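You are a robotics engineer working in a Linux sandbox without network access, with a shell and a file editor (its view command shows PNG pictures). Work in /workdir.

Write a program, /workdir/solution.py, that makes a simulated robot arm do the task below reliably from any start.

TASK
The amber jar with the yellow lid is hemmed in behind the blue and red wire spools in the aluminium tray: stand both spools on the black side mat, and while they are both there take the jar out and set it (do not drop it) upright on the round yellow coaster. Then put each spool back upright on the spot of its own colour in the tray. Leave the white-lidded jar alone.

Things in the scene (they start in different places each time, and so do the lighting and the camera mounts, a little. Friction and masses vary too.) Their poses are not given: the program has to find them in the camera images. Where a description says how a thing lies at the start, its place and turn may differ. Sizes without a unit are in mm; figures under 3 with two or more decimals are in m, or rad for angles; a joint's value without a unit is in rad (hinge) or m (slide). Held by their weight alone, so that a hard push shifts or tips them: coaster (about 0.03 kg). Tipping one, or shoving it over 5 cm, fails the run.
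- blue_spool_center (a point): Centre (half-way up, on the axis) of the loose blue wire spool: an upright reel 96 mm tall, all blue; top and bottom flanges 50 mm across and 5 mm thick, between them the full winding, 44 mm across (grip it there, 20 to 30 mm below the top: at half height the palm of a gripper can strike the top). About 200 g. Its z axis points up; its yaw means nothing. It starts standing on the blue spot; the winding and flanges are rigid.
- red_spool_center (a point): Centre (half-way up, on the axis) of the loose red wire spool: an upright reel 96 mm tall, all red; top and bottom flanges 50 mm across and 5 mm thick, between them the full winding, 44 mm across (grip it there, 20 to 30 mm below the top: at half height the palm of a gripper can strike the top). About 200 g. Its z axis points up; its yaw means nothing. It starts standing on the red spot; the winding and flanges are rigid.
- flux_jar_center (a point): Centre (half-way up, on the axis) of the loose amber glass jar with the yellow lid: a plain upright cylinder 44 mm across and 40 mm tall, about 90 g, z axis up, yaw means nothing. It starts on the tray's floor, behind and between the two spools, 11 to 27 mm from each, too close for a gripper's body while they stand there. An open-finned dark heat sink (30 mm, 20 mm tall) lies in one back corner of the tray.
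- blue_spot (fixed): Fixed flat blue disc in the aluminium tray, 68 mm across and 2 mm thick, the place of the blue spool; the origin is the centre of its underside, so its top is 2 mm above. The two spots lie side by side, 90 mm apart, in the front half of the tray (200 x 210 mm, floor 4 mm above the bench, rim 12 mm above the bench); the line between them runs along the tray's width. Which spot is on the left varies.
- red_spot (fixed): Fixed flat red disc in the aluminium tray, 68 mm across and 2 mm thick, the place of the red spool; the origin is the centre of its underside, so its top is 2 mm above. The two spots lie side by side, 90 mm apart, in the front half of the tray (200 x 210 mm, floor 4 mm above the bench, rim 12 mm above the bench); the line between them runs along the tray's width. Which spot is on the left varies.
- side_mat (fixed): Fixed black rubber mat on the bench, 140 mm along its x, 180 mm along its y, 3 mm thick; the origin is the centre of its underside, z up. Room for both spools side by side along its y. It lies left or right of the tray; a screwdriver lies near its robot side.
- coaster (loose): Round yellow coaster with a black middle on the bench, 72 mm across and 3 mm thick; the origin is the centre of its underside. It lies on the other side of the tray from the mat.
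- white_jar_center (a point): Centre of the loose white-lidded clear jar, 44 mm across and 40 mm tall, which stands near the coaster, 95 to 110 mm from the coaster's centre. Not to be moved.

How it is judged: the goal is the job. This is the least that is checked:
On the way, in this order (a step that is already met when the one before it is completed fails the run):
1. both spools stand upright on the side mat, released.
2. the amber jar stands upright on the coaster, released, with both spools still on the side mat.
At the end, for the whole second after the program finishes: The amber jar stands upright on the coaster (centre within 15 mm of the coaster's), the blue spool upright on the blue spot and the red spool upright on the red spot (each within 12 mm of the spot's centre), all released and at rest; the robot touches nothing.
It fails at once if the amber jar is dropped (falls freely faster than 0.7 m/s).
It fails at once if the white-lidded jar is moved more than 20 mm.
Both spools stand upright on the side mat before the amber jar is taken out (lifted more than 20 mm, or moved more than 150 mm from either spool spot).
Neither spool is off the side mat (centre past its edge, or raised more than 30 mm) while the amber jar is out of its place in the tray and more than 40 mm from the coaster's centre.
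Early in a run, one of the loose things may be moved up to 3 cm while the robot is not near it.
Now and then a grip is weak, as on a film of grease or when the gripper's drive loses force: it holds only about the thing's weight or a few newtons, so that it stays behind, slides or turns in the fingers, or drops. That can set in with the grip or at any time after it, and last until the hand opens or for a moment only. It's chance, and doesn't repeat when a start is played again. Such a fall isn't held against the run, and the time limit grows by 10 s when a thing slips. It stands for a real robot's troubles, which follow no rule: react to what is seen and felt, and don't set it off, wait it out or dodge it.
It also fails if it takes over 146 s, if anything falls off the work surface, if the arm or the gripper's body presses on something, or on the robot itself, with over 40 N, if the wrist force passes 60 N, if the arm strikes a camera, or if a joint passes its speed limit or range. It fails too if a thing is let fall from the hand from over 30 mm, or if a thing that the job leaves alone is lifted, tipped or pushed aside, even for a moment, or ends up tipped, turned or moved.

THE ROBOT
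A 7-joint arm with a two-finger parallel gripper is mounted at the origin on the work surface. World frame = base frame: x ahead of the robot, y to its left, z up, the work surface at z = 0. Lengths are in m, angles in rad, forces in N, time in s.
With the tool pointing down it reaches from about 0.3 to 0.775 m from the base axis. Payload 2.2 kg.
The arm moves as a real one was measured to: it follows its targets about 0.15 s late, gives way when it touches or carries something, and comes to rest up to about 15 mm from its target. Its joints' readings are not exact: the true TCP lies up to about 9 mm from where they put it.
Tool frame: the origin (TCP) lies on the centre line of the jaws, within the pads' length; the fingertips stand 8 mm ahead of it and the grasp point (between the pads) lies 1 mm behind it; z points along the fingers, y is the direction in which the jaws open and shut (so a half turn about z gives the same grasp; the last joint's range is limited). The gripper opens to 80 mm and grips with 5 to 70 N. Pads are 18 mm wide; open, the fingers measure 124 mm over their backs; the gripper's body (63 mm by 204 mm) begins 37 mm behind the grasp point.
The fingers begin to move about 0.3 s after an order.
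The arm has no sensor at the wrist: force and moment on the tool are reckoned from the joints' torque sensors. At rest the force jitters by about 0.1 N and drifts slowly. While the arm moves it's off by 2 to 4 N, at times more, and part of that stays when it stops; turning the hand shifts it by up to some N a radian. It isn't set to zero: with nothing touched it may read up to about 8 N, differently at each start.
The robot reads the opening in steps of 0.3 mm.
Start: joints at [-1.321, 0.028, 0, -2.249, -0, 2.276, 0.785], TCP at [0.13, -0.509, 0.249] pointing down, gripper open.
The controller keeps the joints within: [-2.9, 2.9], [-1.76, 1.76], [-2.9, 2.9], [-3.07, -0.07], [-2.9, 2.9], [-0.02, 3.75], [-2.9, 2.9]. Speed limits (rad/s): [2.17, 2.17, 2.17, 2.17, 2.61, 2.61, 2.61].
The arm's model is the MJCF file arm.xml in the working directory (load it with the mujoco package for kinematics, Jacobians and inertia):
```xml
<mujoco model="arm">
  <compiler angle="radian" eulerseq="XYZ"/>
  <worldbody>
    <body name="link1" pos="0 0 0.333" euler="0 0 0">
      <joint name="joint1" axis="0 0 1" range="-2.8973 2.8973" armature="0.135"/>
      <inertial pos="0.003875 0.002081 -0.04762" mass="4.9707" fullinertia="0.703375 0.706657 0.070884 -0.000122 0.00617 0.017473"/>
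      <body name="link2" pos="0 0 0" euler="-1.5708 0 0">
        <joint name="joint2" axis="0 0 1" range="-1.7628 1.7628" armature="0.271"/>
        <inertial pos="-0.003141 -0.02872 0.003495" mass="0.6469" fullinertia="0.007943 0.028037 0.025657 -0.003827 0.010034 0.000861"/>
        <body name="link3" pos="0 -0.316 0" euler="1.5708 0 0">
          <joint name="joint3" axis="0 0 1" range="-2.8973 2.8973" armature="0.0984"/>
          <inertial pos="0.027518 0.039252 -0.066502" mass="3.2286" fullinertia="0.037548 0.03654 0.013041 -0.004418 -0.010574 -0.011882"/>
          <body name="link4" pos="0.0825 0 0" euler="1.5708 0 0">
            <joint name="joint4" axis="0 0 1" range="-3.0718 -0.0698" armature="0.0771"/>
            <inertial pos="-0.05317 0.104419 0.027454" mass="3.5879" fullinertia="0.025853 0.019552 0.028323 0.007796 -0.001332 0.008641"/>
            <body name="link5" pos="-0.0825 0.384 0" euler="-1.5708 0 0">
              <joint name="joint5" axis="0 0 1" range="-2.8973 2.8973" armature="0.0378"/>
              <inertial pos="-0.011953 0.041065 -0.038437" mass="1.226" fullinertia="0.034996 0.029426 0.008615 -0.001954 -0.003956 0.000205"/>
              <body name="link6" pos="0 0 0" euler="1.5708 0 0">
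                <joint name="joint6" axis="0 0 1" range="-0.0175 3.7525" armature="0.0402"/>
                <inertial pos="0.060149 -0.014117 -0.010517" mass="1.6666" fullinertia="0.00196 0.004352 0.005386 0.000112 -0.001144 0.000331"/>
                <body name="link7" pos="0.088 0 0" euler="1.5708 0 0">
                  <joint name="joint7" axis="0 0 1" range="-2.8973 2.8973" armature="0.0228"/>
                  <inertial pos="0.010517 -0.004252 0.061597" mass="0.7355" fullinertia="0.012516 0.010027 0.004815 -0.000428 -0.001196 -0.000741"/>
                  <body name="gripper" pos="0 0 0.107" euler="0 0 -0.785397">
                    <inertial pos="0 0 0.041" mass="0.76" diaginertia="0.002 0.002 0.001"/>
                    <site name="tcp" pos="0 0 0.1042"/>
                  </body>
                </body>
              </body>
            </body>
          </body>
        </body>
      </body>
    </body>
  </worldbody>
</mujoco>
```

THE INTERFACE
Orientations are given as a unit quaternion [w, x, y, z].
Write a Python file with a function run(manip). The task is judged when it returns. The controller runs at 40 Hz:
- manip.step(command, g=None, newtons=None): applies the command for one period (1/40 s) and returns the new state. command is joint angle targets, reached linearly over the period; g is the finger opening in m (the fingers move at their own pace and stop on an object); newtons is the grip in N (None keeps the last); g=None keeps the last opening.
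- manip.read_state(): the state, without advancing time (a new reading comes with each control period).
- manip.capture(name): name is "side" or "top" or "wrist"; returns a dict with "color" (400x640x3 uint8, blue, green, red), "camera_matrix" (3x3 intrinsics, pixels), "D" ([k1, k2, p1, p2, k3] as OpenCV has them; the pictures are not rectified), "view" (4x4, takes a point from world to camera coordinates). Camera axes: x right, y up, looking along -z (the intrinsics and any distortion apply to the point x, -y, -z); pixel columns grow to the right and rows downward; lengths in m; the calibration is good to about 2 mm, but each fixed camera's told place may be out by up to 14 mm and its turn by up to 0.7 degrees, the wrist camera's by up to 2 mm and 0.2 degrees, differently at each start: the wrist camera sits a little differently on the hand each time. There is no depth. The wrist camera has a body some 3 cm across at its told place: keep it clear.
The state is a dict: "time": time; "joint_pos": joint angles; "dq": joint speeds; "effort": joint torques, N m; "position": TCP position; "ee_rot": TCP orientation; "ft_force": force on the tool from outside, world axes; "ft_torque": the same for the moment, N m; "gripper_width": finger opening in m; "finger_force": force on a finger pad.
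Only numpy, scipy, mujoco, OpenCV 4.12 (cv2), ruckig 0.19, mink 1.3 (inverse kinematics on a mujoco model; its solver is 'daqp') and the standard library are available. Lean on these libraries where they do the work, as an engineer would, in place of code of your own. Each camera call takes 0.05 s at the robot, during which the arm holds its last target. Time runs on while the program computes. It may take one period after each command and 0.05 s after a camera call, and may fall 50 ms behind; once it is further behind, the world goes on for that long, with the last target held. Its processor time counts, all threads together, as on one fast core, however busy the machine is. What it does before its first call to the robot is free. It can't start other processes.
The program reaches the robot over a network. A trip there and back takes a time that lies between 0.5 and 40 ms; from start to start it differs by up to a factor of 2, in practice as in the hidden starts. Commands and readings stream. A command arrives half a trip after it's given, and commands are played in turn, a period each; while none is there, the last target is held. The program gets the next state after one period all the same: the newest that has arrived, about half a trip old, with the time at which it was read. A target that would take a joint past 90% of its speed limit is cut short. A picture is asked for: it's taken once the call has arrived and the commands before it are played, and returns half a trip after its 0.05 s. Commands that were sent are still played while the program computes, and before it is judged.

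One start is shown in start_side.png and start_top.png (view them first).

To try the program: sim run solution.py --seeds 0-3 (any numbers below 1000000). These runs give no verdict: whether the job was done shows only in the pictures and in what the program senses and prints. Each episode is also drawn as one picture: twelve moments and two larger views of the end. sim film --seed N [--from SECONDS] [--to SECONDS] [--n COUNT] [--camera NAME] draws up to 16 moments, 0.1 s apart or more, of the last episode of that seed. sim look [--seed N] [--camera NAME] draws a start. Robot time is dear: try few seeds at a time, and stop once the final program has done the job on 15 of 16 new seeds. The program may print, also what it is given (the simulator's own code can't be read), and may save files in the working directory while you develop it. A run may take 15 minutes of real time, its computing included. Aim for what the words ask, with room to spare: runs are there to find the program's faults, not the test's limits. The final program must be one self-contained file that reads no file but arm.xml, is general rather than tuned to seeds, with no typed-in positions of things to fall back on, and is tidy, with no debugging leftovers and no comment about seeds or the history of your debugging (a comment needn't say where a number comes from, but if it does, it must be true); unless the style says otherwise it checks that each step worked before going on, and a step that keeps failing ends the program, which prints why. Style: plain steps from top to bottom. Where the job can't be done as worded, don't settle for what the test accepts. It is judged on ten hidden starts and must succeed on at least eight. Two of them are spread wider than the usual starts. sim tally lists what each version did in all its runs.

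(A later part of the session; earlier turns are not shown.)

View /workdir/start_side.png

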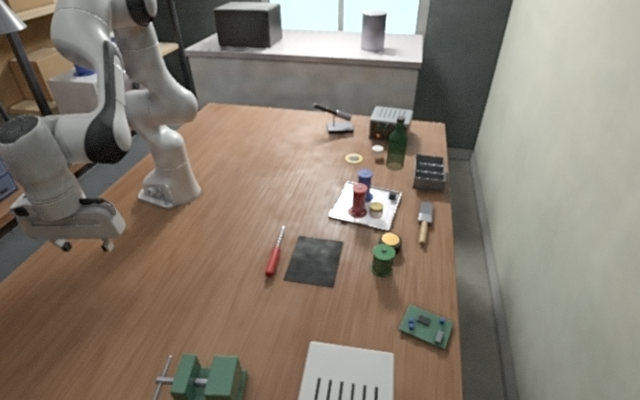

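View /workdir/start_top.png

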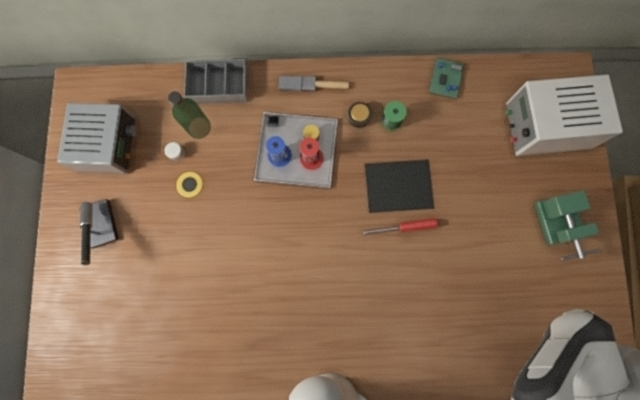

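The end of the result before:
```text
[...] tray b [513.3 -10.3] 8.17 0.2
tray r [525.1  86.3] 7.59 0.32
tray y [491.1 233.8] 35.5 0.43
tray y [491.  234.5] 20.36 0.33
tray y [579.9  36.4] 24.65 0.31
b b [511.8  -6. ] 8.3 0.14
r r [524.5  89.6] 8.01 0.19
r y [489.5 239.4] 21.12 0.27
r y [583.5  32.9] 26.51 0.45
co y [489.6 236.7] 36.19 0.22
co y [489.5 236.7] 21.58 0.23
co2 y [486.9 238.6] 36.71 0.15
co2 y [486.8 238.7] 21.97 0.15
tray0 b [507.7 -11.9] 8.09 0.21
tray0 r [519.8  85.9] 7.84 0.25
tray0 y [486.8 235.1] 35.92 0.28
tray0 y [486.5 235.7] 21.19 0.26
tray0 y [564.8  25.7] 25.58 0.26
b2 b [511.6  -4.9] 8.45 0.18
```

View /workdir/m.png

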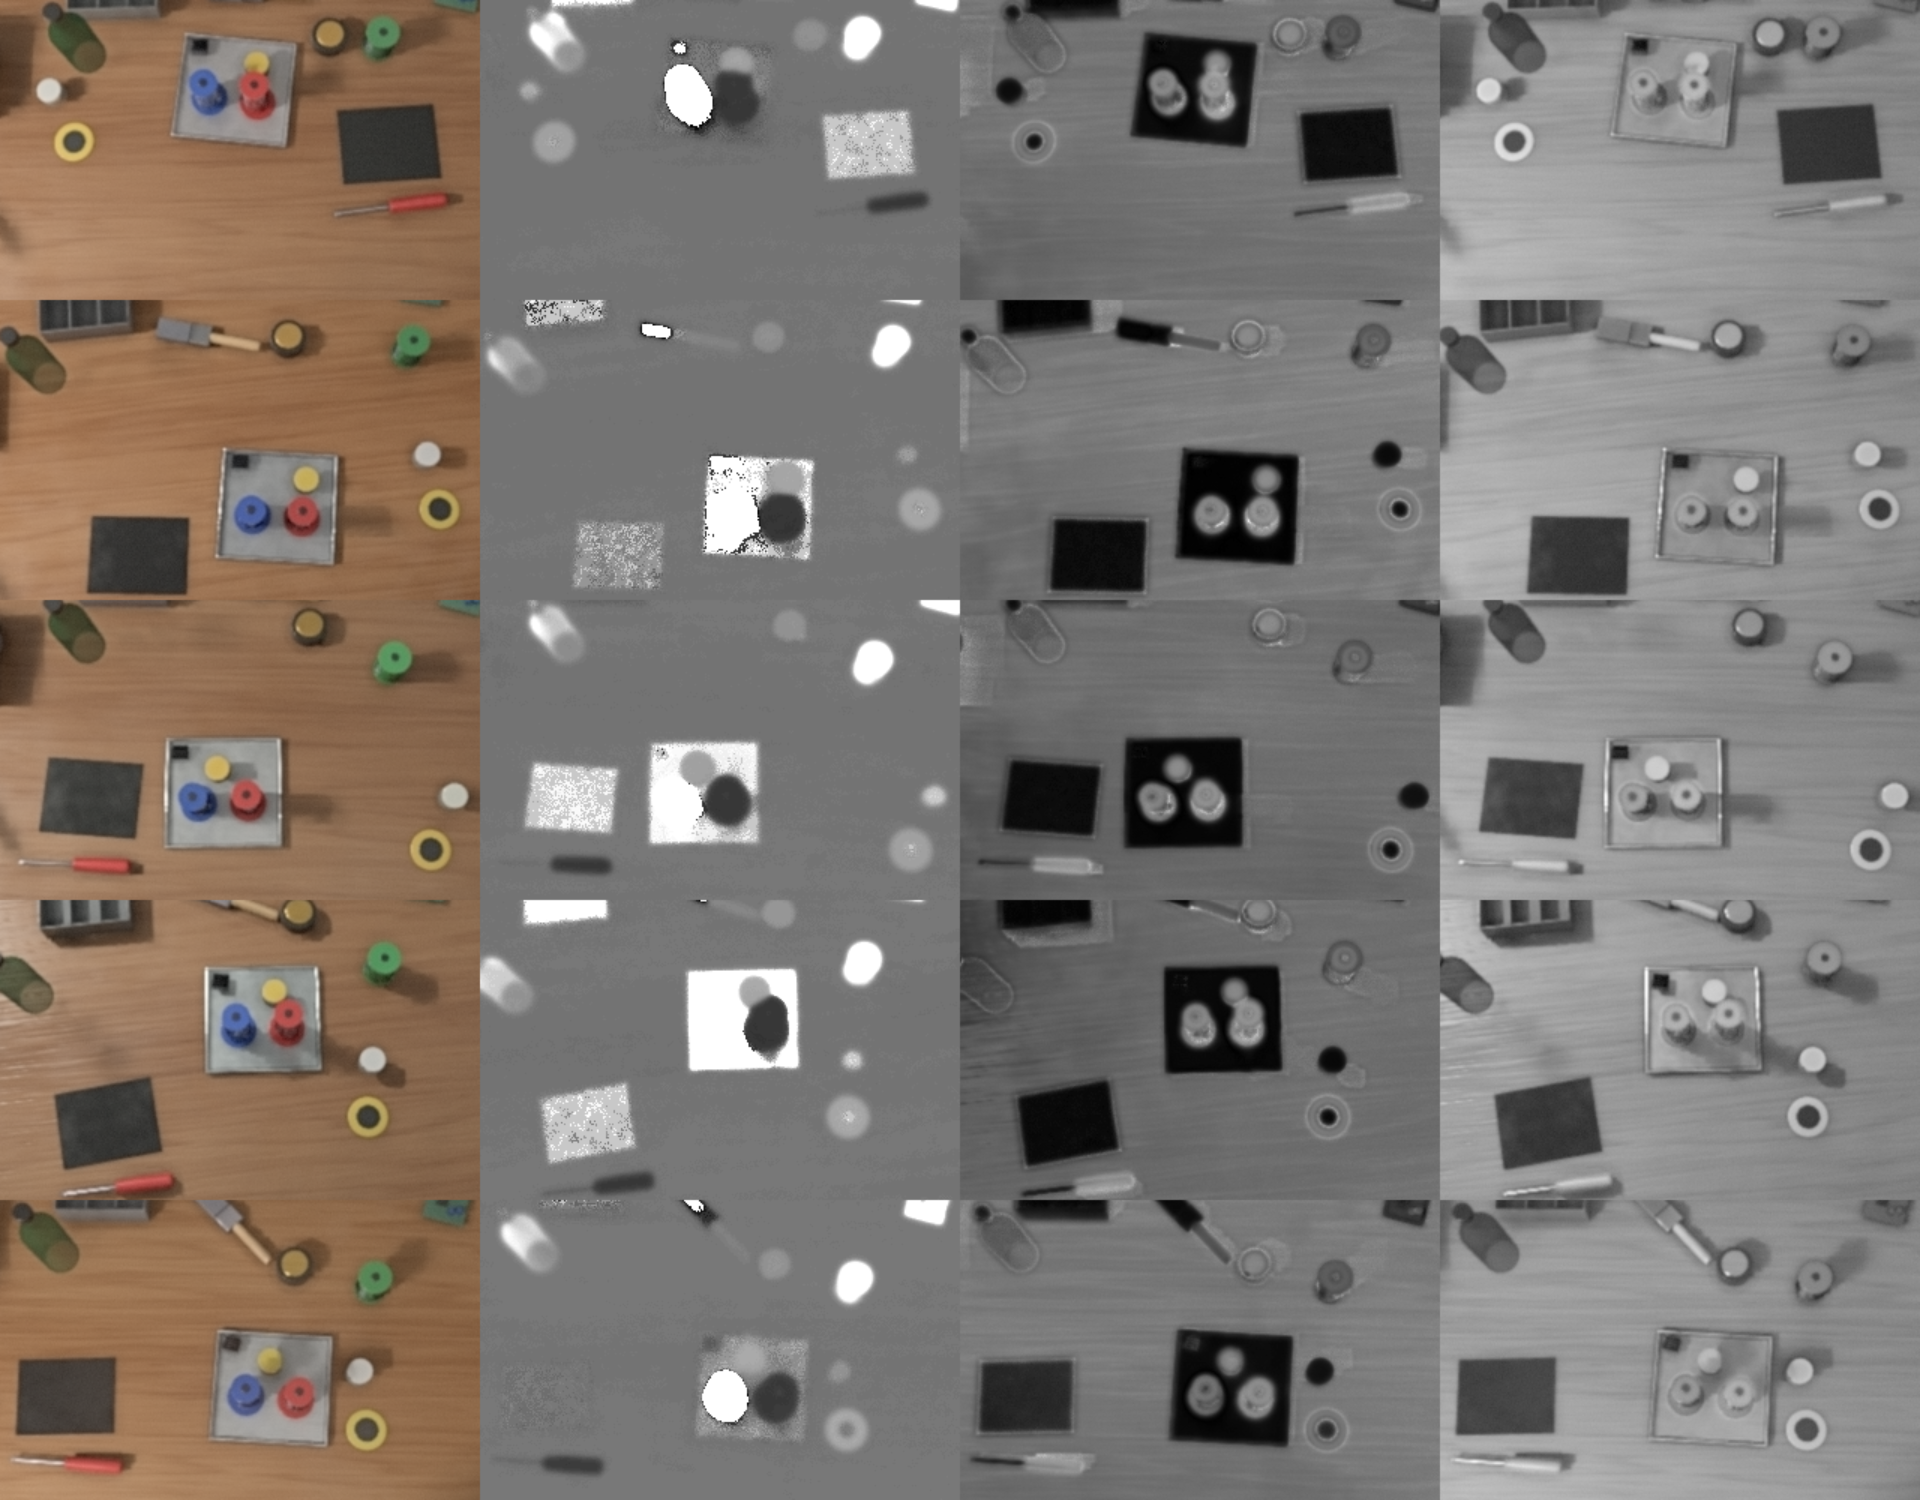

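```bash
cd /workdir; cat > an2.py <<'E'
import pickle,numpy as np,mujoco
from scipy.signal import savgol_filter as sg
np.set_printoptions(precision=4,suppress=True,linewidth=200)
l,p=pickle.load(open('d/p1.pkl','rb'))
l=[s for s in l if s['time']<23.9]
m=mujoco.MjModel.from_xml_path('arm.xml');d=mujoco.MjData(m)
t=np.array([s['time'] for s in l]);q=np.array([s['joint_pos'] for s in l]);dq=np.array([s['dq'] for s in l]);qc=np.array([s['qd']+s['bias'] for s in l])
ddq=sg(dq,7,2,deriv=1,delta=.025,axis=0);v=sg(q,5,2,deriv=1,delta=.025,axis=0)
tau=[];JJ=[]
m.opt.gravity[:]=0
for a,b,c in zip(q,dq,ddq):
    d.qpos[:]=a;d.qvel[:]=b;d.qacc[:]=c;mujoco.mj_inverse(m,d);tau.append(d.qfrc_inverse.copy())
    J=np.zeros((6,7));mujoco.mj_jacSite(m,d,J[:3],J[3:],0);JJ.append(J)
tau=np.array(tau);JJ=np.array(JJ)
for dl in (1,2,3):
  e=np.roll(qc,dl,0)-q
  print('delay',dl)
  for j in range(7):
    ok=abs(v[:,j])>.01; ok[:5]=0
    if ok.sum()<20: continue
    A=np.c_[dq[:,j],np.sign(v[:,j]),tau[:,j],np.ones(len(t))][ok]
    x=np.linalg.lstsq(A,e[ok,j])[0]; 
    K=np.einsum('nij,i,nik->njk',JJ,[750]*3+[15]*3,JJ)+np.diag([40,30,50,25,35,25,10]);D=np.einsum('nij,i,nik->njk',JJ,[37]*3+[2]*3,JJ)+np.diag([4,6,5,5,3,2,1])
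    y=np.einsum('njk,nk->nj',K,e)[ok,j];B=A.copy();B[:,0]=np.einsum('njk,nk->nj',D,dq)[ok,j];x2=np.linalg.lstsq(B,y)[0]
    print(j,ok.sum(),x,round((A@x-e[ok,j]).std(),4),'| hyb',x2,round((B@x2-y).std()/K[:,j,j].mean(),4))
E
python an2.py
```

```text
delay 1
0 413 [0.1195 0.0133 0.006  0.0022] 0.0059 | hyb [1.7043 0.9206 1.6536 0.1127] 0.0035
1 522 [ 0.1374  0.0151  0.01   -0.0098] 0.0111 | hyb [ 1.3649  0.9098  1.5284 -1.3684] 0.0029
2 263 [-0.0286  0.0057  0.0026 -0.0058] 0.0165 | hyb [ 1.777   0.6477  1.5436 -0.0596] 0.003
3 483 [ 0.1966  0.0062  0.0005 -0.0026] 0.0158 | hyb [1.3109 1.2179 1.9617 1.0118] 0.0029
5 360 [ 0.1345  0.0303 -0.2025 -0.003 ] 0.0098 | hyb [ 2.5051  1.2066 -1.2109  0.2243] 0.0045
6 398 [0.1508 0.0182 0.3375 0.0001] 0.0188 | hyb [1.3457 0.5443 6.6018 0.0571] 0.004
delay 2
0 413 [0.0966 0.0128 0.0041 0.002 ] 0.0053 | hyb [1.3413 0.8407 1.2793 0.0665] 0.0019
1 522 [ 0.1239  0.014   0.0082 -0.01  ] 0.01 | hyb [ 1.1721  0.8711  1.273  -1.4237] 0.0019
2 263 [-0.0263  0.0056  0.0025 -0.0057] 0.0164 | hyb [ 1.3272  0.7224  1.2564 -0.1006] 0.0015
3 483 [ 0.179   0.0059 -0.0007 -0.0026] 0.0136 | hyb [1.0794 1.1772 1.5702 1.0057] 0.0026
5 360 [ 0.1149  0.0295 -0.1585 -0.0029] 0.0081 | hyb [ 2.1863  1.23   -0.6735  0.185 ] 0.0037
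6 398 [ 0.1284  0.0169  0.2123 -0.    ] 0.0179 | hyb [1.1525 0.5154 3.9365 0.053 ] 0.002
delay 3
0 413 [0.0729 0.0123 0.0026 0.0018] 0.0051 | hyb [0.9659 0.8034 0.9842 0.0277] 0.001
1 522 [ 0.1083  0.0131  0.0065 -0.0101] 0.0093 | hyb [ 0.9513  0.8649  1.0399 -1.4799] 0.0014
2 263 [-0.0247  0.0055  0.0025 -0.0057] 0.0162 | hyb [ 0.8707  0.8034  1.029  -0.1266] 0.0007
3 483 [ 0.1595  0.0058 -0.0017 -0.0026] 0.0119 | hyb [0.8177 1.1521 1.23   0.9986] 0.0026
5 360 [ 0.0935  0.0288 -0.1181 -0.0029] 0.0071 | hyb [ 1.8472  1.2557 -0.118   0.1502] 0.0031
6 398 [ 0.1052  0.0159  0.106  -0.0002] 0.0174 | hyb [0.9548 0.4884 1.6379 0.0493] 0.0015
```

```bash
cd /workdir; cat > solution.py <<'E'
"""Park both spools on the mat, move the amber jar to the coaster, put the spools back.

The top camera gives the rough layout. Each thing is then measured with the wrist camera
from just above it, so that most of the arm's own position error cancels.
"""
from collections import deque
from dataclasses import dataclass

import cv2
import mink
import mujoco
import numpy as np
import ruckig
from scipy.optimize import least_squares
from scipy.spatial.transform import Rotation

cv2.setNumThreads(1)

DT = 1 / 40
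OPEN = 0.08
GRIP_WIDTH = 0.044
GRIP_FORCE = 40.0
TOUCH_FORCE = 6.0
JAM_FORCE = 18.0
HOVER = 0.045           # TCP above a thing's top while it is measured
SURVEY_Z = 0.22         # TCP height for wide views
MAT_SIZE = (0.14, 0.18)
MAT_TOP = 0.003
ATTEMPTS = 4


class Failure(Exception):
    """A step cannot be done."""


class Retry(Exception):
    """An attempt went wrong and can be made again."""


@dataclass(eq=False)
class Thing:
    """An upright round thing, recognised by the disc or ring that is its top face."""
    name: str
    colour: str
    radius: float
    hole: float             # radius of the dark middle
    height: float
    base: float             # height of what it stands on
    grip: float = 0.0       # depth of the TCP below the top when it is held
    top: np.ndarray = None  # centre of the top face, as last seen

    @property
    def xy(self):
        return self.top[:2]


def unit(angle):
    return np.stack([np.cos(angle), np.sin(angle)], axis=-1)


def distance(a, b):
    return np.linalg.norm(a[:2] - b[:2])


# ---------------------------------------------------------------- seeing

class PlanView:
    """A square of a level plane, resampled from a picture: columns along x, rows along y."""

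    def __init__(self, picture, z, centre, span, pixel=0.001):
        self.pixel = pixel
        self.corner = np.asarray(centre[:2]) - span
        to_world = [[pixel, 0, self.corner[0]], [0, pixel, self.corner[1]], [0, 0, z], [0, 0, 1]]
        to_ray = np.diag([1, -1, -1]) @ picture["view"][:3] @ to_world
        size = round(2 * span / pixel) + 1
        maps = cv2.initUndistortRectifyMap(
            picture["camera_matrix"], np.asarray(picture["D"]), np.linalg.inv(to_ray),
            np.eye(3), (size, size), cv2.CV_32FC1)
        self.image = cv2.remap(picture["color"], *maps, cv2.INTER_LINEAR, borderValue=(0, 160, 0))

    def world(self, pixels):
        return self.corner + self.pixel * np.asarray(pixels)

    def mask(self, colour):
        h, s, v = cv2.split(cv2.cvtColor(self.image, cv2.COLOR_BGR2HSV))
        return {
            "blue": (h > 100) & (h < 128) & (s > 90) & (v > 45),
            "red": ((h < 5) | (h > 170)) & (s > 105) & (v > 55),
            "yellow": (h > 20) & (h < 37) & (s > 65) & (v > 110),
            "white": (s < 55) & (v > 125),
            "black": (s < 75) & (v < 135),
            "deep black": v < 65,
        }[colour].astype(np.uint8)


def match_face(picture, thing, near, span, pixel=0.001):
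    """Roughly where the thing's top face shows within span of near, or None."""
    z = thing.base + thing.height
    view = PlanView(picture, z, near, span + thing.radius, pixel)
    reach = round(1.3 * thing.radius / pixel)
    r = pixel * np.hypot(*np.mgrid[-reach:reach + 1, -reach:reach + 1])
    zones = [(1.0, (r >= thing.hole) & (r < thing.radius)),
             (-0.3, (r > thing.radius) & (r < 1.3 * thing.radius)),
             (-0.3, r < thing.hole)]
    template = sum(weight * zone / max(zone.sum(), 1) for weight, zone in zones)
    scores = cv2.filter2D(view.mask(thing.colour).astype(np.float32), -1, template,
                          borderType=cv2.BORDER_CONSTANT)
    _, best, _, where = cv2.minMaxLoc(scores)
    return np.append(view.world(where), z) if best > 0.45 else None


def fit_face(picture, thing, rough):
    """Centre of the top face from its outline, whose size gives the range; None if not round."""
    pixel, span = 0.00025, 1.3 * thing.radius
    view = PlanView(picture, rough[2], rough, span, pixel)
    steps, rays = round(span / pixel), 96
    polar = cv2.warpPolar(view.image.astype(np.float32), (steps, rays), (span / pixel,) * 2,
                          steps, cv2.INTER_LINEAR + cv2.WARP_FILL_OUTLIERS)
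    contrast = np.linalg.norm(np.gradient(cv2.GaussianBlur(polar, (7, 1), 0), axis=1), axis=2)
    first, last = round(0.84 * thing.radius / pixel), round(1.16 * thing.radius / pixel)
    contrast = contrast[:, first:last]
    # The innermost clear edge on each ray is the face's own; farther ones belong to its side.
    peaks = (contrast >= cv2.dilate(contrast, np.ones((1, 7)))) & (contrast > 2)
    peaks &= contrast > 0.5 * contrast.max(axis=1, keepdims=True)
    radii = (first + peaks.argmax(axis=1)) * pixel
    edge = (radii[:, None] * unit(np.arange(rays) * 2 * np.pi / rays))[peaks.any(axis=1)]
    if len(edge) < 0.55 * rays:
        return None
    fit = least_squares(lambda c: np.linalg.norm(edge - c[:2], axis=1) - c[2],
                        [0, 0, np.median(radii)], loss="cauchy", f_scale=0.0005)
    if np.sum(np.abs(fit.fun) < 0.0008) < 0.55 * rays:
        return None
    eye = np.linalg.inv(picture["view"])[:3, 3]
    mean_radius = 0.987 * thing.radius  # the rims are faceted
    return eye + (rough + [*fit.x[:2], 0] - eye) * mean_radius / fit.x[2]


def measure(picture, thing, span=0.07):
    """Update the thing's place from a wrist picture; False unless it is seen upright."""
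    rough = match_face(picture, thing, thing.xy, span)
    top = None if rough is None else fit_face(picture, thing, rough)
    if top is None or abs(top[2] - rough[2]) > 0.022:
        return False
    thing.top = top
    return True


def find_mat(picture, near, span, pixel):
    """The mat's centre and the direction of its long side, or None."""
    view = PlanView(picture, MAT_TOP, near, span, pixel)
    mask = cv2.morphologyEx(view.mask("black"), cv2.MORPH_OPEN, np.ones((5, 5)))
    best, least = None, 0.3
    for contour in cv2.findContours(mask, cv2.RETR_LIST, cv2.CHAIN_APPROX_SIMPLE)[0]:
        corners = view.world(cv2.boxPoints(cv2.minAreaRect(contour)))
        sides = sorted(np.diff(corners[:3], axis=0), key=np.linalg.norm)
        size = np.linalg.norm(sides, axis=1)
        area = cv2.contourArea(contour) * pixel ** 2
        misfit = np.abs(size / MAT_SIZE - 1).sum() + abs(area / np.prod(MAT_SIZE) - 1)
        if misfit < least:
            best, least = (corners.mean(axis=0), sides[1] / size[1]), misfit
    return best


# ---------------------------------------------------------------- moving

class Arm:
    """Straight moves of the downward-pointing tool between poses (x, y, z, yaw)."""

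    # Model of the compliant drive, used to cancel its lag and friction.
    JOINT_STIFFNESS = np.diag([40, 30, 50, 25, 35, 25, 10])
    JOINT_DAMPING = np.diag([4, 6, 5, 5, 3, 2, 1])
    TOOL_STIFFNESS = np.diag([750, 750, 750, 15, 15, 15])
    TOOL_DAMPING = np.diag([37, 37, 37, 2, 2, 2])
    FRICTION = np.array([0.75, 0.8, 0.7, 1.05, 0.8, 1.1, 0.45])
    DELAY = 3               # periods from a command to its reading
    TRIM_RATE = 2.5

    def __init__(self, manip):
        self.model = mujoco.MjModel.from_xml_path("arm.xml")
        self.model.opt.gravity[:] = 0
        self.data = mujoco.MjData(self.model)
        self.ik = mink.Configuration(self.model)
        self.tool_task = mink.FrameTask("tcp", "site", 1.0, 0.5, lm_damping=1e-4)
        self.elbow_task = mink.PostureTask(self.model, np.array([0, 0, 0.02, 0, 0, 0, 0]))
        self.elbow_task.set_target(np.zeros(7))
        self.limits = [mink.ConfigurationLimit(self.model, min_distance_from_limits=0.04)]
        self.manip = manip
        self.state = manip.read_state()
        self.ik.update(self.state["joint_pos"])
        x_axis = Rotation.from_quat(self.state["ee_rot"], scalar_first=True).apply([1, 0, 0])
        self.pose = np.append(self.position, np.arctan2(x_axis[1], x_axis[0]))
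        self.planned = deque([self.solve(self.pose)] * (self.DELAY + 2), maxlen=self.DELAY + 2)
        self.trim = np.zeros(7)
        self.opening = OPEN

    @property
    def position(self):
        return np.array(self.state["position"])

    @property
    def force(self):
        return np.array(self.state["ft_force"])

    @property
    def width(self):
        return self.state["gripper_width"]

    def solve(self, pose):
        turn = mink.SO3.from_rpy_radians(np.pi, 0, pose[3])
        self.tool_task.set_target(mink.SE3.from_rotation_and_translation(turn, pose[:3]))
        for _ in range(3):
            speed = mink.solve_ik(self.ik, [self.tool_task, self.elbow_task], DT, "daqp",
                                  damping=1e-6, limits=self.limits)
            self.ik.integrate_inplace(speed, DT)
        return self.ik.q

    def step(self, pose):
        """Command one period, leading the target by the torque that the motion needs."""
        self.pose = np.array(pose)
        self.planned.append(self.solve(self.pose))
        before, q, after = list(self.planned)[-3:]
        speed = (after - before) / (2 * DT)
        self.data.qpos, self.data.qvel = q, speed
        self.data.qacc = (after - 2 * q + before) / DT ** 2
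        mujoco.mj_inverse(self.model, self.data)
        jac = np.zeros((6, 7))
        mujoco.mj_jacSite(self.model, self.data, jac[:3], jac[3:], self.model.site("tcp").id)
        stiffness = self.JOINT_STIFFNESS + jac.T @ self.TOOL_STIFFNESS @ jac
        damping = self.JOINT_DAMPING + jac.T @ self.TOOL_DAMPING @ jac
        torque = (self.data.qfrc_inverse + damping @ speed
                  + self.FRICTION * np.tanh(speed / 0.01) + self.trim)
        self.state = self.manip.step(q + np.linalg.solve(stiffness, torque), self.opening, GRIP_FORCE)
        error = self.planned[0] - self.state["joint_pos"]
        self.trim = np.clip(self.trim + self.TRIM_RATE * DT * stiffness @ error, -6, 6)

    def move(self, xy=None, z=None, yaw=None, speed=0.4, until=None):
        """Move in a line; brake and return True as soon as until() holds."""
        goal = self.pose.copy()
        for part, value in ((slice(2), xy), (2, z), (3, yaw)):
            if value is not None:
                goal[part] = value
        planner, now, out = ruckig.Ruckig(4, DT), ruckig.InputParameter(4), ruckig.OutputParameter(4)
        now.current_position, now.target_position = self.pose, goal
        now.max_velocity = [speed] * 3 + [1.4]
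        now.max_acceleration = [0.9] * 3 + [4.0]
        now.max_jerk = [5.0] * 3 + [20.0]
        now.synchronization = ruckig.Synchronization.Phase
        stopped, working = False, True
        while working:
            working = planner.update(now, out) == ruckig.Result.Working
            self.step(out.new_position)
            out.pass_to_input(now)
            if until and not stopped and until():
                stopped = True
                now.control_interface = ruckig.ControlInterface.Velocity
                now.max_acceleration, now.max_jerk = [2.0] * 3 + [6.0], [40.0] * 3 + [60.0]
        return stopped

    def hold(self, seconds, until=None):
        for _ in range(round(seconds / DT)):
            self.step(self.pose)
            if until and until():
                return True
        return False

    def settle(self):
        self.hold(0.1)
        self.hold(0.8, lambda: np.linalg.norm(self.position - self.pose[:3]) < 0.0015)

    def feels(self, newtons):
        """A test for an upward push of this much more than there is now."""
        resting = self.force[2]
        return lambda: self.force[2] - resting > newtons

    def look(self):
        self.hold(0.2)
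        self.hold(0.5, lambda: np.abs(self.state["dq"]).max() < 0.015)
        return self.manip.capture("wrist")

    def close(self):
        self.opening = 0.0
        self.hold(1.3, self.grips_firmly)
        self.hold(0.15)

    def open(self):
        self.opening = OPEN
        if not self.hold(3.0, lambda: self.width > OPEN - 0.006):
            raise Failure("the gripper does not open")

    def grips_firmly(self):
        return abs(self.width - GRIP_WIDTH) < 0.008 and self.state["finger_force"] > GRIP_FORCE / 2

    def is_empty(self):
        return self.width < GRIP_WIDTH - 0.012


# ---------------------------------------------------------------- planning

def gap_to_line(point, start, end):
    along = end - start
    share = np.clip((point - start) @ along / max(along @ along, 1e-9), 0, 1)
    return np.linalg.norm(start + share * along - point)


def free_yaw(thing, xy, others, preferred):
    """The yaw nearest the preferred one that keeps the open hand clear of the others at xy."""
    tcp_z = thing.base + thing.height - thing.grip

    def merit(yaw):
        jaws, ahead = unit(yaw + np.pi / 2), unit(yaw)
        # Fingers, body and camera as level capsules: ends, radius, underside above the TCP.
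        parts = [(-0.05 * jaws, 0.05 * jaws, 0.014, -0.008),
                 (-0.08 * jaws, 0.08 * jaws, 0.035, 0.038),
                 (0.03 * ahead, 0.07 * ahead, 0.022, 0.062)]
        gaps = [gap_to_line(other.xy - xy, start, end) - radius - other.radius
                for other in others for start, end, radius, underside in parts
                if other.base + other.height > tcp_z + underside - 0.008]
        return min([0.035, *gaps]) - 0.004 * abs(yaw - preferred)

    return max(np.arctan2(xy[1], xy[0]) + np.radians(np.arange(-90, 166, 5)), key=merit)


def carry_clearance(thing, goal, others):
    """How high the thing's underside must be on its way to the goal."""
    in_the_way = [other.base + other.height for other in others
                  if gap_to_line(other.xy, thing.xy, goal[:2]) < other.radius + thing.radius + 0.012]
    return max([0.012, *in_the_way]) + 0.022


# ---------------------------------------------------------------- steps

def travel(arm, xy, z, yaw):
    """Take the empty hand to a pose, crossing above the spools' height."""
    cruise = max(z, 0.14)
    if arm.pose[2] < 0.13:
        arm.move(z=0.14)
    arm.move(xy, cruise, yaw)
    if z < cruise:
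        arm.move(z=z)


def wide_view(arm, xy, yaw):
    """A wrist picture from high up, with xy near its middle."""
    travel(arm, xy + 0.02 * unit(yaw), SURVEY_Z, yaw)
    return arm.look()


def search(arm, thing):
    """Find the thing from above, around the place where it was last known to be."""
    for shift in ((0, 0), (0, 0.08), (0, -0.08), (-0.08, 0), (0.06, 0)):
        if measure(wide_view(arm, thing.xy + shift, arm.pose[3]), thing, span=0.16):
            return
    raise Failure(f"the {thing.name} is not to be seen standing upright")


def hover_over(arm, thing, yaw, z=None):
    """Bring the hand above the thing and measure it from there."""
    for _ in range(ATTEMPTS):
        height = thing.base + thing.height + HOVER if z is None else z
        if distance(arm.pose, thing.xy) < 0.02 and abs(arm.pose[3] - yaw) < 0.2:
            arm.move(thing.xy, height, yaw)
        else:
            travel(arm, thing.xy, height, yaw)
        if not measure(arm.look(), thing):
            search(arm, thing)
        elif distance(arm.pose, thing.xy) < 0.015:
            return
    raise Failure(f"the {thing.name} cannot be measured from close by")


def pick(arm, thing, others, yaw):
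    """Grip the thing; returns how far its axis is ahead of the TCP, along the tool's x."""
    hover_over(arm, thing, free_yaw(thing, thing.xy, others, yaw))
    arm.move(thing.xy, yaw=free_yaw(thing, thing.xy, others, arm.pose[3]))
    arm.settle()
    if arm.move(z=thing.top[2] - thing.grip, speed=0.08, until=arm.feels(JAM_FORCE / 2)):
        raise Retry("the hand met something on its way down")
    arm.settle()
    arm.close()
    if not arm.grips_firmly():
        raise Retry("the grip is not firm")
    return (thing.xy - arm.position[:2]) @ unit(arm.pose[3])


def carry(arm, thing, goal, ahead, others):
    """Lift the held thing and bring it above the goal."""
    yaw = free_yaw(thing, goal[:2], others, arm.pose[3])
    z = arm.pose[2] + carry_clearance(thing, goal, others) - thing.base
    if not arm.move(z=z, speed=0.12, until=arm.is_empty):
        arm.move(goal[:2] - ahead * unit(yaw), yaw=yaw, speed=0.22, until=arm.is_empty)
    arm.settle()
    thing.top[:2] = arm.position[:2]
    if arm.is_empty():
        raise Retry("it slipped out of the fingers")


def set_down(arm, thing, goal):
    """Lower the held thing until it is felt to stand, and let go."""
    seated = goal[2] + thing.height - thing.grip
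    touched = arm.feels(TOUCH_FORCE)
    if not (arm.move(z=min(arm.pose[2], seated + 0.018), speed=0.07, until=touched)
            or arm.move(z=seated - 0.012, speed=0.018, until=touched)
            or arm.hold(0.5, touched)):
        raise Retry("it was not felt to touch down")
    arm.move(z=arm.position[2])
    arm.open()
    arm.move(z=seated + thing.grip + HOVER, speed=0.15)


def transfer(arm, thing, goal, tolerance, scene, yaw):
    """Stand the thing on the goal (a point on a surface) and see that it stands there."""
    others = [other for other in scene if other is not thing]
    for _ in range(ATTEMPTS):
        try:
            ahead = pick(arm, thing, others, yaw)
            carry(arm, thing, goal, ahead, others)
            set_down(arm, thing, goal)
            if not measure(arm.look(), thing):
                raise Retry("it is not seen where it was put")
        except Retry as trouble:
            print(f"{thing.name}: {trouble}")
            arm.open()
            search(arm, thing)
        if distance(thing.xy, goal) < tolerance:
            return
    raise Failure(f"the {thing.name} is not in place after {ATTEMPTS} attempts")


def do_job(arm):
    blue, red = (Thing(f"{c} spool", c, 0.025, 0.008, 0.096, 0.005, grip=0.023) for c in ("blue", "red"))
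    spots = {spool: Thing(f"{spool.colour} spot", spool.colour, 0.034, 0, 0.002, 0.004)
             for spool in (blue, red)}
    jar = Thing("amber jar", "yellow", 0.022, 0, 0.04, 0.004, grip=0.016)
    coaster = Thing("coaster", "yellow", 0.036, 0.022, 0.003, 0)
    white_jar = Thing("white-lidded jar", "white", 0.022, 0, 0.04, 0)
    heat_sink = Thing("heat sink", "deep black", 0.018, 0, 0.02, 0.004)
    across, straight = np.pi / 2, 0.0

    # 1. Get the rough layout from the top camera.
    picture = arm.manip.capture("top")
    workspace = (np.array([0.5, 0.0]), 0.55, 0.002)
    rough_mat = find_mat(picture, *workspace)
    if rough_mat is None:
        raise Failure("the top camera does not show the mat")
    for thing, beside in ((blue, None), (red, blue), (jar, blue), (coaster, None), (white_jar, coaster)):
        region = workspace if beside is None else (beside.xy, 0.13, 0.002)
        thing.top = match_face(picture, thing, *region)
        if thing.top is None:
            raise Failure(f"the top camera does not show the {thing.name}")
    scene = [blue, red, jar, white_jar]

    # 2. Measure the mat with the wrist camera, which also shows how far the top camera is out.
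    mat = find_mat(wide_view(arm, rough_mat[0], straight), rough_mat[0], 0.17, 0.001)
    if mat is None:
        raise Failure("the wrist camera does not show the mat")
    mat_centre, mat_axis = mat
    for thing in (*scene, coaster):
        thing.top[:2] += mat_centre - rough_mat[0]

    # 3. Stand the spools on the mat, the nearer one at its far end, so neither passes the other.
    first, second = sorted((blue, red), key=lambda spool: distance(spool.xy, mat_centre))
    outward = 0.046 * mat_axis * np.sign(mat_axis @ (mat_centre - first.xy))
    for spool, place in ((first, mat_centre + outward), (second, mat_centre - outward)):
        spots[spool].top = spool.top.copy()
        transfer(arm, spool, np.append(place, MAT_TOP), 0.015, scene, across)

    # 4. Measure the bare spots and the coaster.
    for spool in (second, first):
        hover_over(arm, spots[spool], across, z=0.11)
    hover_over(arm, coaster, straight, z=0.09)

    # 5. Move the jar to the coaster.
    picture = wide_view(arm, jar.xy, straight)
    measure(picture, jar)
    heat_sink.top = match_face(picture, heat_sink, jar.xy, 0.1)
    if heat_sink.top is not None:
        scene.append(heat_sink)
    transfer(arm, jar, coaster.top, 0.008, scene, straight)

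    # 6. Put the spools back in the reverse order and draw the hand away.
    for spool in (second, first):
        transfer(arm, spool, spots[spool].top, 0.007, scene, across)
    arm.move(z=SURVEY_Z)


def run(manip):
    try:
        do_job(Arm(manip))
        print("Done.")
    except Failure as failure:
        print(f"Stopped: {failure}.")
E
cat > dbg_tail.py <<'E'

# ---- development wrapper
import pickle as _pk
_run=run; _L=[]; _P=[]; _E=[]
class _M:
    def __init__(s,m): s.m=m; s.t=0
    def read_state(s): return s.m.read_state()
    def step(s,c,g=None,n=None):
        r=s.m.step(c,g,n); s.t=r['time']; _L.append(dict(r,c=c,g=g,p=_A[0].pose.copy(),trim=_A[0].trim.copy())); return r
    def capture(s,n):
        r=s.m.capture(n); _P.append((s.t,n,r)); return r
_A=[]
_i=Arm.__init__
def _init(s,m): _A.append(s); _i(s,m)
Arm.__init__=_init
def _wrap(n):
    f=globals()[n]
    def g(*a,**k):
        th=[x for x in a if isinstance(x,Thing)][0]; r='EXC'
        try: r=f(*a,**k); return r
        finally:
            A=_A[0]; ex=''
            if n=='transfer': ex=f' err {(th.xy-a[2][:2])*1000}'
            line=f"{A.state['time']:.1f} {n} {th.name} {r} top {th.top*1000} tcp {A.position*1000} yaw {A.pose[3]*57.3:.0f} w {A.width*1000:.1f}"+ex
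            _E.append(line)
            if n in('transfer','search') or r is False or r is 'EXC': print(line)
    globals()[n]=g
for _n in ('measure','pick','carry','set_down','transfer','search'): _wrap(_n)
def run(m):
    np.set_printoptions(precision=1,suppress=True)
    try: _run(_M(m))
    finally:
        for n in ('top','side'): _P.append((999,n,m.capture(n)))
        k=int(_P[0][2]['color'].sum())%100000; print('log',k)
        _pk.dump((_L,_P,_E),open(f'd/r{k}.pkl','wb'))
E
sed -i "s/r is 'EXC'/isinstance(r,str)/" dbg_tail.py
cat > off.py <<'E'
from solution import *
import pickle,glob,time
np.set_printoptions(precision=1,suppress=True)
l,p=pickle.load(open('d/p1.pkl','rb'))
T=[Thing("b","blue",.025,.008,.096,.005),Thing("r","red",.025,.008,.096,.005),Thing("j","yellow",.022,0,.04,.004),Thing("c","yellow",.036,.022,.003,0),Thing("w","white",.022,0,.04,0)]
top=p[0][2]['top'];t=time.time()
print(find_mat(top,np.array([.5,0]),.55,.002))
for th,b in zip(T,(None,0,0,None,3)):
    th.top=match_face(top,th,*((np.array([.5,0]),.55,.002) if b is None else (T[b].xy,.13,.002)));print(th.name,th.top*1000)
print(time.time()-t)
for tag,s,c in p:
    if 'mat' in tag: print(find_mat(c['wrist'],np.array([.38,-.23]),.17,.001))
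    for th in T[:4]:
        if measure(c['wrist'],th): print(tag,th.name,th.top*1000)
E
python off.py
```

```text
None
b [489.  11. 101.]
r [480.  94. 101.]
j [545.  51.  44.]
c [472. 256.   3.]
w [568. 276.  40.]
0.06725716590881348
(array([ 0.4, -0.3]), array([0.2, 1. ]))
tray b [512.5 -10.5 107.4]
tray r [524.3  84.9 104.8]
tray j [570.4  30.8  40.5]
tray c [491.3 228.7  10.4]
b b [510.8  -7.8 106.1]
b j [568.2  34.8  43.6]
r r [523.4  87.3 106.9]
r j [569.   33.   45.6]
r c [489.9 233.   10.2]
co r [529.4 135.1  93.5]
co c [491.6 237.3  12.3]
co2 c [489.3 239.3  10.6]
tray0 b [508.9 -10.7 105.3]
tray0 r [521.2  84.7 107.2]
tray0 j [564.9  30.2  46.9]
tray0 c [488.4 231.6   9. ]
b2 b [510.5  -7.4 106.4]
b2 j [568.   35.2  44.7]
(array([ 0.4, -0.3]), array([0.2, 1. ]))
None
```

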